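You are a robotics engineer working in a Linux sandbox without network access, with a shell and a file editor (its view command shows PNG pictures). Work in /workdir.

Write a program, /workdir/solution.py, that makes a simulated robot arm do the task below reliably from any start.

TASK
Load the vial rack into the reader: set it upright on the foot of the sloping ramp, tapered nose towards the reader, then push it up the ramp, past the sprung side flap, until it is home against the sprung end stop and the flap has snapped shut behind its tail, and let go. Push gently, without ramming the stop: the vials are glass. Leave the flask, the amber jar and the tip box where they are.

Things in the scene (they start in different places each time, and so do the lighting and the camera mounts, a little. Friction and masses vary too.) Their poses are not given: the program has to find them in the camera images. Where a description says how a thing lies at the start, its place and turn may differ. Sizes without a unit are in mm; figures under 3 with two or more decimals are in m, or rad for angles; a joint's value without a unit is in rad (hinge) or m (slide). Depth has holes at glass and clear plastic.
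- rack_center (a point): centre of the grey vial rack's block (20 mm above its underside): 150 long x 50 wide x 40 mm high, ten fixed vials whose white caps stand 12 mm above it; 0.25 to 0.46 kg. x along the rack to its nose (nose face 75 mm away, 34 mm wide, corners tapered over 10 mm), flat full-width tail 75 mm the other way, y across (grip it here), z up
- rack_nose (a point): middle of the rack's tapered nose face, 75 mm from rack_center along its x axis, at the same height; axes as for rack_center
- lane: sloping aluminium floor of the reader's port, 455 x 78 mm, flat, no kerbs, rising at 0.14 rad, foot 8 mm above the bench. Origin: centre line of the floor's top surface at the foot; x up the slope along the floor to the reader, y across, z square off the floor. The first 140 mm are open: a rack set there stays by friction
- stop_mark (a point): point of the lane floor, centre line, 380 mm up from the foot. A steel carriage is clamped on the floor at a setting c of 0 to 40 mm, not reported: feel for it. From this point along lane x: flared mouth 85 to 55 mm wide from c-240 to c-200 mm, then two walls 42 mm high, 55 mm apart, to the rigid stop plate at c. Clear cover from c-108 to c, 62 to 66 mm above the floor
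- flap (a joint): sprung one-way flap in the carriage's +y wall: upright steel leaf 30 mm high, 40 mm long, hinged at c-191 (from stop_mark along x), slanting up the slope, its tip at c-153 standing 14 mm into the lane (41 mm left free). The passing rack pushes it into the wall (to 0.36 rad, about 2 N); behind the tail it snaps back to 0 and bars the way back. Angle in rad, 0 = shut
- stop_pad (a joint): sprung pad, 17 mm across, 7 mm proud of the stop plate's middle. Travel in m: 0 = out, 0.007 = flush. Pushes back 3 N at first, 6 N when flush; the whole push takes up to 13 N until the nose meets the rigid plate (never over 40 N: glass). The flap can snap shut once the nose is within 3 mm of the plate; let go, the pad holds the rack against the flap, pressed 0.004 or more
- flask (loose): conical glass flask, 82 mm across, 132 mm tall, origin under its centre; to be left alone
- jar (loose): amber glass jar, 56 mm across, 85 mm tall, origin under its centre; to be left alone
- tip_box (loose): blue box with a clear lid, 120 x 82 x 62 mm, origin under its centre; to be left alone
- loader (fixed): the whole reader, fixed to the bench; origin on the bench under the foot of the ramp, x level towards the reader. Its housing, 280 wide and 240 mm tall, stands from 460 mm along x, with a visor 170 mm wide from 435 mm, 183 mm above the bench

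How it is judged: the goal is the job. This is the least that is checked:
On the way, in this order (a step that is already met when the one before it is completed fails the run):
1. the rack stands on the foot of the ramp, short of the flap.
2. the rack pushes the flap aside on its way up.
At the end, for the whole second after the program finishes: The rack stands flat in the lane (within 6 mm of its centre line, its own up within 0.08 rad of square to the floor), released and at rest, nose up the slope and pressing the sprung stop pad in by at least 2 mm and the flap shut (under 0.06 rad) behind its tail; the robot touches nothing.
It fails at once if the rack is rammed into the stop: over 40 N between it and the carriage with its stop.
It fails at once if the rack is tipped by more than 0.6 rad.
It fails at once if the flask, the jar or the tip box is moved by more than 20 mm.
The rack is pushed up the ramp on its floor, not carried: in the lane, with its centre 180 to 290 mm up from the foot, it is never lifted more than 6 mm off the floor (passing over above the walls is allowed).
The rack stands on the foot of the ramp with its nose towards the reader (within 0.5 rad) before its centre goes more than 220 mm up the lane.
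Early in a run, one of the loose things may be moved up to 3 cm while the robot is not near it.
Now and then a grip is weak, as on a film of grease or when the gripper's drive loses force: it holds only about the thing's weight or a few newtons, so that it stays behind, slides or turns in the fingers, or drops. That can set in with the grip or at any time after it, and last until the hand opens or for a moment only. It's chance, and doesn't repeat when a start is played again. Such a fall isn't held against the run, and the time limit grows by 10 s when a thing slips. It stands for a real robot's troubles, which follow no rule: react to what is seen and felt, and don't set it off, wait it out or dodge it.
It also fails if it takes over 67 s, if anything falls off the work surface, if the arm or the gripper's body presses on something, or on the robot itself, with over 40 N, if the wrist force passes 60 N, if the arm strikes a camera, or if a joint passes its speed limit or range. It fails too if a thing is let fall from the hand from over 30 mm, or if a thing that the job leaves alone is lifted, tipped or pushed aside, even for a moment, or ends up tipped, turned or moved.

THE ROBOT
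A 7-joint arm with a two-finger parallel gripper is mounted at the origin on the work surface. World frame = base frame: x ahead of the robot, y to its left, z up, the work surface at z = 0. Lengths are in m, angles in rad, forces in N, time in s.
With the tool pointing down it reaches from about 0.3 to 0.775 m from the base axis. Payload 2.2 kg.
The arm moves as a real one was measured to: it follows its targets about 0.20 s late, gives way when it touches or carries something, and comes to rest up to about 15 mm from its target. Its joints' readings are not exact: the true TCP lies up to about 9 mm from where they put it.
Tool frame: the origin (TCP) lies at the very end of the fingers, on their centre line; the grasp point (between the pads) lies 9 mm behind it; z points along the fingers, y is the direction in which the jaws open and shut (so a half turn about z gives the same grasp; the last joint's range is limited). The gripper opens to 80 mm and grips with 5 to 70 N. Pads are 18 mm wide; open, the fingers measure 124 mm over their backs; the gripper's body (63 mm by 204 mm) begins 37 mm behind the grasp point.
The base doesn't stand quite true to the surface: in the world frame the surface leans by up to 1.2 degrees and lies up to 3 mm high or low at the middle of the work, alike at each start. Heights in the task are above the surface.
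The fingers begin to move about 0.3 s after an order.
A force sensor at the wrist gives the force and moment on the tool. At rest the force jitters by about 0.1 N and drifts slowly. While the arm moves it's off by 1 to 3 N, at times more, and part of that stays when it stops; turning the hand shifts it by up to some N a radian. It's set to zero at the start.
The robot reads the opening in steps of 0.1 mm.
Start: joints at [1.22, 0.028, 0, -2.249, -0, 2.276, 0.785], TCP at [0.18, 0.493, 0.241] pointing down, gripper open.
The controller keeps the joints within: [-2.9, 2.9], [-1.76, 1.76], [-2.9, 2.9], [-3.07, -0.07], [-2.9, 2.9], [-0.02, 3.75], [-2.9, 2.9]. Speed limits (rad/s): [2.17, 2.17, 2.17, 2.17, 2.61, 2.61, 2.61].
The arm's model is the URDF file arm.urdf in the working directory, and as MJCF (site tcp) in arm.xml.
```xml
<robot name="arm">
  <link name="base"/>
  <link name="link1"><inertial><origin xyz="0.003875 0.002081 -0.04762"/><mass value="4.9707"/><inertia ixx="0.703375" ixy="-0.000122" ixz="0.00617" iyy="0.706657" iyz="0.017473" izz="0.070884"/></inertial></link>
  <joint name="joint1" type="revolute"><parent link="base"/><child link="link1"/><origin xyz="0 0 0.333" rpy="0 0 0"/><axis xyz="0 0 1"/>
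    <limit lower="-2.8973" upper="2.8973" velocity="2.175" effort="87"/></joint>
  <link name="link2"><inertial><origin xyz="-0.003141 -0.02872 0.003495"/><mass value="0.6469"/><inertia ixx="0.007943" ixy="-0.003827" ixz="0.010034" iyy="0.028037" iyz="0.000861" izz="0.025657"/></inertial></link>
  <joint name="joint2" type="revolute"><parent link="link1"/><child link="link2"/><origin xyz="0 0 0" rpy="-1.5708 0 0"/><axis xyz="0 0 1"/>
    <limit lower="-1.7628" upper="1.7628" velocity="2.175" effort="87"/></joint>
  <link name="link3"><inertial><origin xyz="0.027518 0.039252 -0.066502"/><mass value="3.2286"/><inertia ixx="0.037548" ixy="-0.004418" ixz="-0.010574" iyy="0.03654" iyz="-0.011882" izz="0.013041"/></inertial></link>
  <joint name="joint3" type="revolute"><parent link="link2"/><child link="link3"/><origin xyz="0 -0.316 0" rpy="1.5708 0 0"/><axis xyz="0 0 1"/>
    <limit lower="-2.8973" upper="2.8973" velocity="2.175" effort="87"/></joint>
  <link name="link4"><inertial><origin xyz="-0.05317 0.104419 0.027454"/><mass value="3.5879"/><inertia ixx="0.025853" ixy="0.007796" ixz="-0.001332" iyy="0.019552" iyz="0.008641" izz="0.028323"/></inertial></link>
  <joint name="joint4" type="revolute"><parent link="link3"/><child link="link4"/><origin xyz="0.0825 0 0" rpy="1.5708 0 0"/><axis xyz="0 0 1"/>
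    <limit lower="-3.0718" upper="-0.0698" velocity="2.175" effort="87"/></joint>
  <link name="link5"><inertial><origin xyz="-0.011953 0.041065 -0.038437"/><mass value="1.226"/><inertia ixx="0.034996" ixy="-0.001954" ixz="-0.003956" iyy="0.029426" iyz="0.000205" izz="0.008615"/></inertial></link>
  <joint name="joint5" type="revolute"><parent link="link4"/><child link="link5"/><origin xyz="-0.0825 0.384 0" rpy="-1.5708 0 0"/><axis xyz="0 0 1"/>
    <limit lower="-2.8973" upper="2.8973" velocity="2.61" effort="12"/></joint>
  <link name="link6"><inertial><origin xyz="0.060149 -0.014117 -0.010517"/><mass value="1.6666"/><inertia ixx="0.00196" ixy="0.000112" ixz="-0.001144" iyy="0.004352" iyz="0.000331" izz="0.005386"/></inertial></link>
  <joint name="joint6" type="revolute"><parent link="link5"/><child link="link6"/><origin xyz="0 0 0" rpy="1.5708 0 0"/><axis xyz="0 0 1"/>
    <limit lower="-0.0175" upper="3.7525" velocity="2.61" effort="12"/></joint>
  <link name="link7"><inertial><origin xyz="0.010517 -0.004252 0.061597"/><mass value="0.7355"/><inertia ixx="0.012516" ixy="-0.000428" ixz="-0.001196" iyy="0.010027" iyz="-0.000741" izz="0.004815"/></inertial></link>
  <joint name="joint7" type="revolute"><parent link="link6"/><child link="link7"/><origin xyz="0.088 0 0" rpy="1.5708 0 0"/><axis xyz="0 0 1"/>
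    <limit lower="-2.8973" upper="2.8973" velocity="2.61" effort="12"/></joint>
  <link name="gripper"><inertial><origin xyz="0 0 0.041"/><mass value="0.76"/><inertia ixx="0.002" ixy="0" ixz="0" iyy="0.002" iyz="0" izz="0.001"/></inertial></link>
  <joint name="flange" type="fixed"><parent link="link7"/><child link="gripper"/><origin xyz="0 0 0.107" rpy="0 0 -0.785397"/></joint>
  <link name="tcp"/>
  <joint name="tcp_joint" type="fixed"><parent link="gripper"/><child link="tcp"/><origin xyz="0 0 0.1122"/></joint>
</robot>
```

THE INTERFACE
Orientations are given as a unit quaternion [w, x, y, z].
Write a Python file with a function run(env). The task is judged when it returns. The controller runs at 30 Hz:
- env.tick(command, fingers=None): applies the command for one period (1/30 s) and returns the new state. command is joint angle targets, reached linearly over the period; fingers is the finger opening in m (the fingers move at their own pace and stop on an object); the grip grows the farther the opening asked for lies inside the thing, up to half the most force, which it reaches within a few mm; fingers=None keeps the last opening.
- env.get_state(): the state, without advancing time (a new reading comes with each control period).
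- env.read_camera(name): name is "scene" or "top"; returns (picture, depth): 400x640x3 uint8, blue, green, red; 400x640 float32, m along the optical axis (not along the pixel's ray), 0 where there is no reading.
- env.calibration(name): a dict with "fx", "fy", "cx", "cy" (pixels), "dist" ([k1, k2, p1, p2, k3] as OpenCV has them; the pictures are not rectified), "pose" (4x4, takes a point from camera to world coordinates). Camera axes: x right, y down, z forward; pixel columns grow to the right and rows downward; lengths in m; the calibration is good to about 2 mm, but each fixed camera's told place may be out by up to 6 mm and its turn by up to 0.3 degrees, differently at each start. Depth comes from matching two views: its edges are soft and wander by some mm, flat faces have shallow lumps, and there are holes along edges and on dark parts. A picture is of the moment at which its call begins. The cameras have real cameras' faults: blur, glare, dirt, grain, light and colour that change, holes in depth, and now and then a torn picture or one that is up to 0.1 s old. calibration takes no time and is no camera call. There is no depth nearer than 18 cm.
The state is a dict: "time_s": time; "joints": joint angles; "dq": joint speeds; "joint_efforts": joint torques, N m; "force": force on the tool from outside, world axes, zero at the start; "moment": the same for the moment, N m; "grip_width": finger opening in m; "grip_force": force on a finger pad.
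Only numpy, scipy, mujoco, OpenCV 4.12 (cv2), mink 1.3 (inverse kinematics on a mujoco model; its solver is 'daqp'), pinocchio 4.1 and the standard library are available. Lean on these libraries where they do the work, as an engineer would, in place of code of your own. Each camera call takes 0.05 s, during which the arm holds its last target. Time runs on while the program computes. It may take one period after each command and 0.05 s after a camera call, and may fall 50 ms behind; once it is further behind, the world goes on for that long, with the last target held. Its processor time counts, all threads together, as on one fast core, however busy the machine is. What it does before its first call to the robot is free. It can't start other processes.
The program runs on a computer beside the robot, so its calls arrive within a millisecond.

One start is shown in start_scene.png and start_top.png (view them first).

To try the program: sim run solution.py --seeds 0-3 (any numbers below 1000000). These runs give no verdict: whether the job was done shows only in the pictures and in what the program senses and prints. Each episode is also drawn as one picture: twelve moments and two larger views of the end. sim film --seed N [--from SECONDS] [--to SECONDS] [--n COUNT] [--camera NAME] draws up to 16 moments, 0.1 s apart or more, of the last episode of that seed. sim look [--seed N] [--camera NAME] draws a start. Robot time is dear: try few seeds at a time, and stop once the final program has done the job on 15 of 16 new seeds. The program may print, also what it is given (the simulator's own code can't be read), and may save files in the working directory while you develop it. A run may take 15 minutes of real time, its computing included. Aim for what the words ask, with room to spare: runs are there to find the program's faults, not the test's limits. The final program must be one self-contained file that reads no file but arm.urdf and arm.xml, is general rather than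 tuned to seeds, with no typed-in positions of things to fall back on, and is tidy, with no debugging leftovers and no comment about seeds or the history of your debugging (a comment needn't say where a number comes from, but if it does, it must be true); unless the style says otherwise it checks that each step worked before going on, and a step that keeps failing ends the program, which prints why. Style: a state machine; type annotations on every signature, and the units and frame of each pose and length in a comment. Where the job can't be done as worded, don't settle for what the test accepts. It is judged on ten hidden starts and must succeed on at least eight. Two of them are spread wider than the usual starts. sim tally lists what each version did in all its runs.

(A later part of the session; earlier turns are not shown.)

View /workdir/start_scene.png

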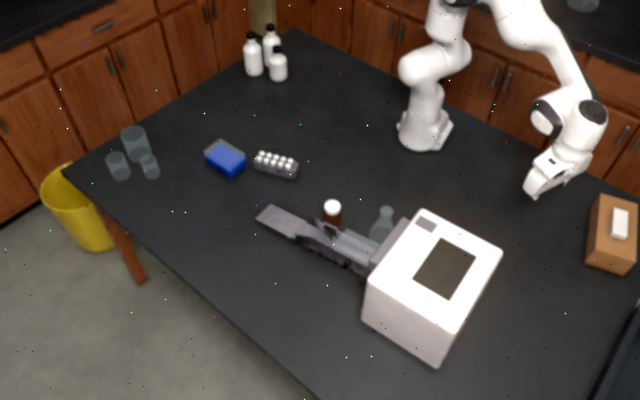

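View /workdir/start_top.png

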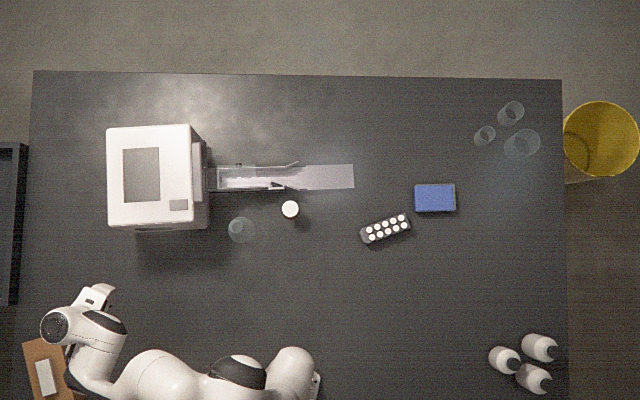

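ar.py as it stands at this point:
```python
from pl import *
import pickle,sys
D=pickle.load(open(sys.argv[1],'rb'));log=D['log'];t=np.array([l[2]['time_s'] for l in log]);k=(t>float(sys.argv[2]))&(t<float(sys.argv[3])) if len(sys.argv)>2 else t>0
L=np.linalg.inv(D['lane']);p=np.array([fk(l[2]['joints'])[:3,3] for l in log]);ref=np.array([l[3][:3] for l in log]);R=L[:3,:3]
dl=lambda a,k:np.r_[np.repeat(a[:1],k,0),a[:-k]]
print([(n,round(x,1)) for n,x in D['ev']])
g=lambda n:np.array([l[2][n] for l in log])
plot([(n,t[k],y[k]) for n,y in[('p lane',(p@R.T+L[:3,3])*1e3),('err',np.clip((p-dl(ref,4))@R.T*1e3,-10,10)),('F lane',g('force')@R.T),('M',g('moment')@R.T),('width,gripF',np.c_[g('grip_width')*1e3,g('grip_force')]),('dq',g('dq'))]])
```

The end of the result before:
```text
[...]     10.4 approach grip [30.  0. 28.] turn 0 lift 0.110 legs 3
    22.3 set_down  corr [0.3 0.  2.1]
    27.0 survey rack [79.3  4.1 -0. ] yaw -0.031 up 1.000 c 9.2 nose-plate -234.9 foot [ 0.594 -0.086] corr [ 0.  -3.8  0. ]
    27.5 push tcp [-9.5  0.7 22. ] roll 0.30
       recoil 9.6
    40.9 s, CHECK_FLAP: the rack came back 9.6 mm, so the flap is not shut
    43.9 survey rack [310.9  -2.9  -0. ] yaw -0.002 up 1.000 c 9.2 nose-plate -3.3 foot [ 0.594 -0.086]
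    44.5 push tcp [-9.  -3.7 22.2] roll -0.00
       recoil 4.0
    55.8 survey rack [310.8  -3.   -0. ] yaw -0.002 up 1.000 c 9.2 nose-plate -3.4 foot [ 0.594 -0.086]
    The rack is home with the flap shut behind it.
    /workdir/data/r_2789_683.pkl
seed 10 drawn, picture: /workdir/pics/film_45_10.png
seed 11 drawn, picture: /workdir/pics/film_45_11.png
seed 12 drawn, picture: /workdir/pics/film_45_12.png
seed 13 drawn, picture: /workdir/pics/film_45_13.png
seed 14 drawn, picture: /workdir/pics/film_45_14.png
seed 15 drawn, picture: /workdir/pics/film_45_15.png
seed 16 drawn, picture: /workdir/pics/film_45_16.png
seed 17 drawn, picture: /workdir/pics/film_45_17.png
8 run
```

```bash
cd /workdir; python ar.py data/r_2789_683.pkl 5 8; cp m.png m2.png;  python ar.py data/r_2789_683.pkl 30 42
```

View /workdir/m2.png

View /workdir/m.png

View /workdir/pics/film_45_17.png

```text
[('survey', 0.0), ('approach', 0.6), ('grasp', 6.1), ('let_go', 7.2), ('withdraw', 7.2), ('survey', 9.9), ('approach', 10.4), ('grasp', 13.3), ('carry', 16.7), ('set_down', 22.3), ('withdraw', 24.3), ('survey', 27.0), ('push', 27.5), ('check_flap', 38.8), ('let_go', 40.9), ('withdraw', 40.9), ('survey', 43.9), ('push', 44.5), ('check_flap', 50.5), ('withdraw', 53.0), ('survey', 55.8)]
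[('survey', 0.0), ('approach', 0.6), ('grasp', 6.1), ('let_go', 7.2), ('withdraw', 7.2), ('survey', 9.9), ('approach', 10.4), ('grasp', 13.3), ('carry', 16.7), ('set_down', 22.3), ('withdraw', 24.3), ('survey', 27.0), ('push', 27.5), ('check_flap', 38.8), ('let_go', 40.9), ('withdraw', 40.9), ('survey', 43.9), ('push', 44.5), ('check_flap', 50.5), ('withdraw', 53.0), ('survey', 55.8)]
```

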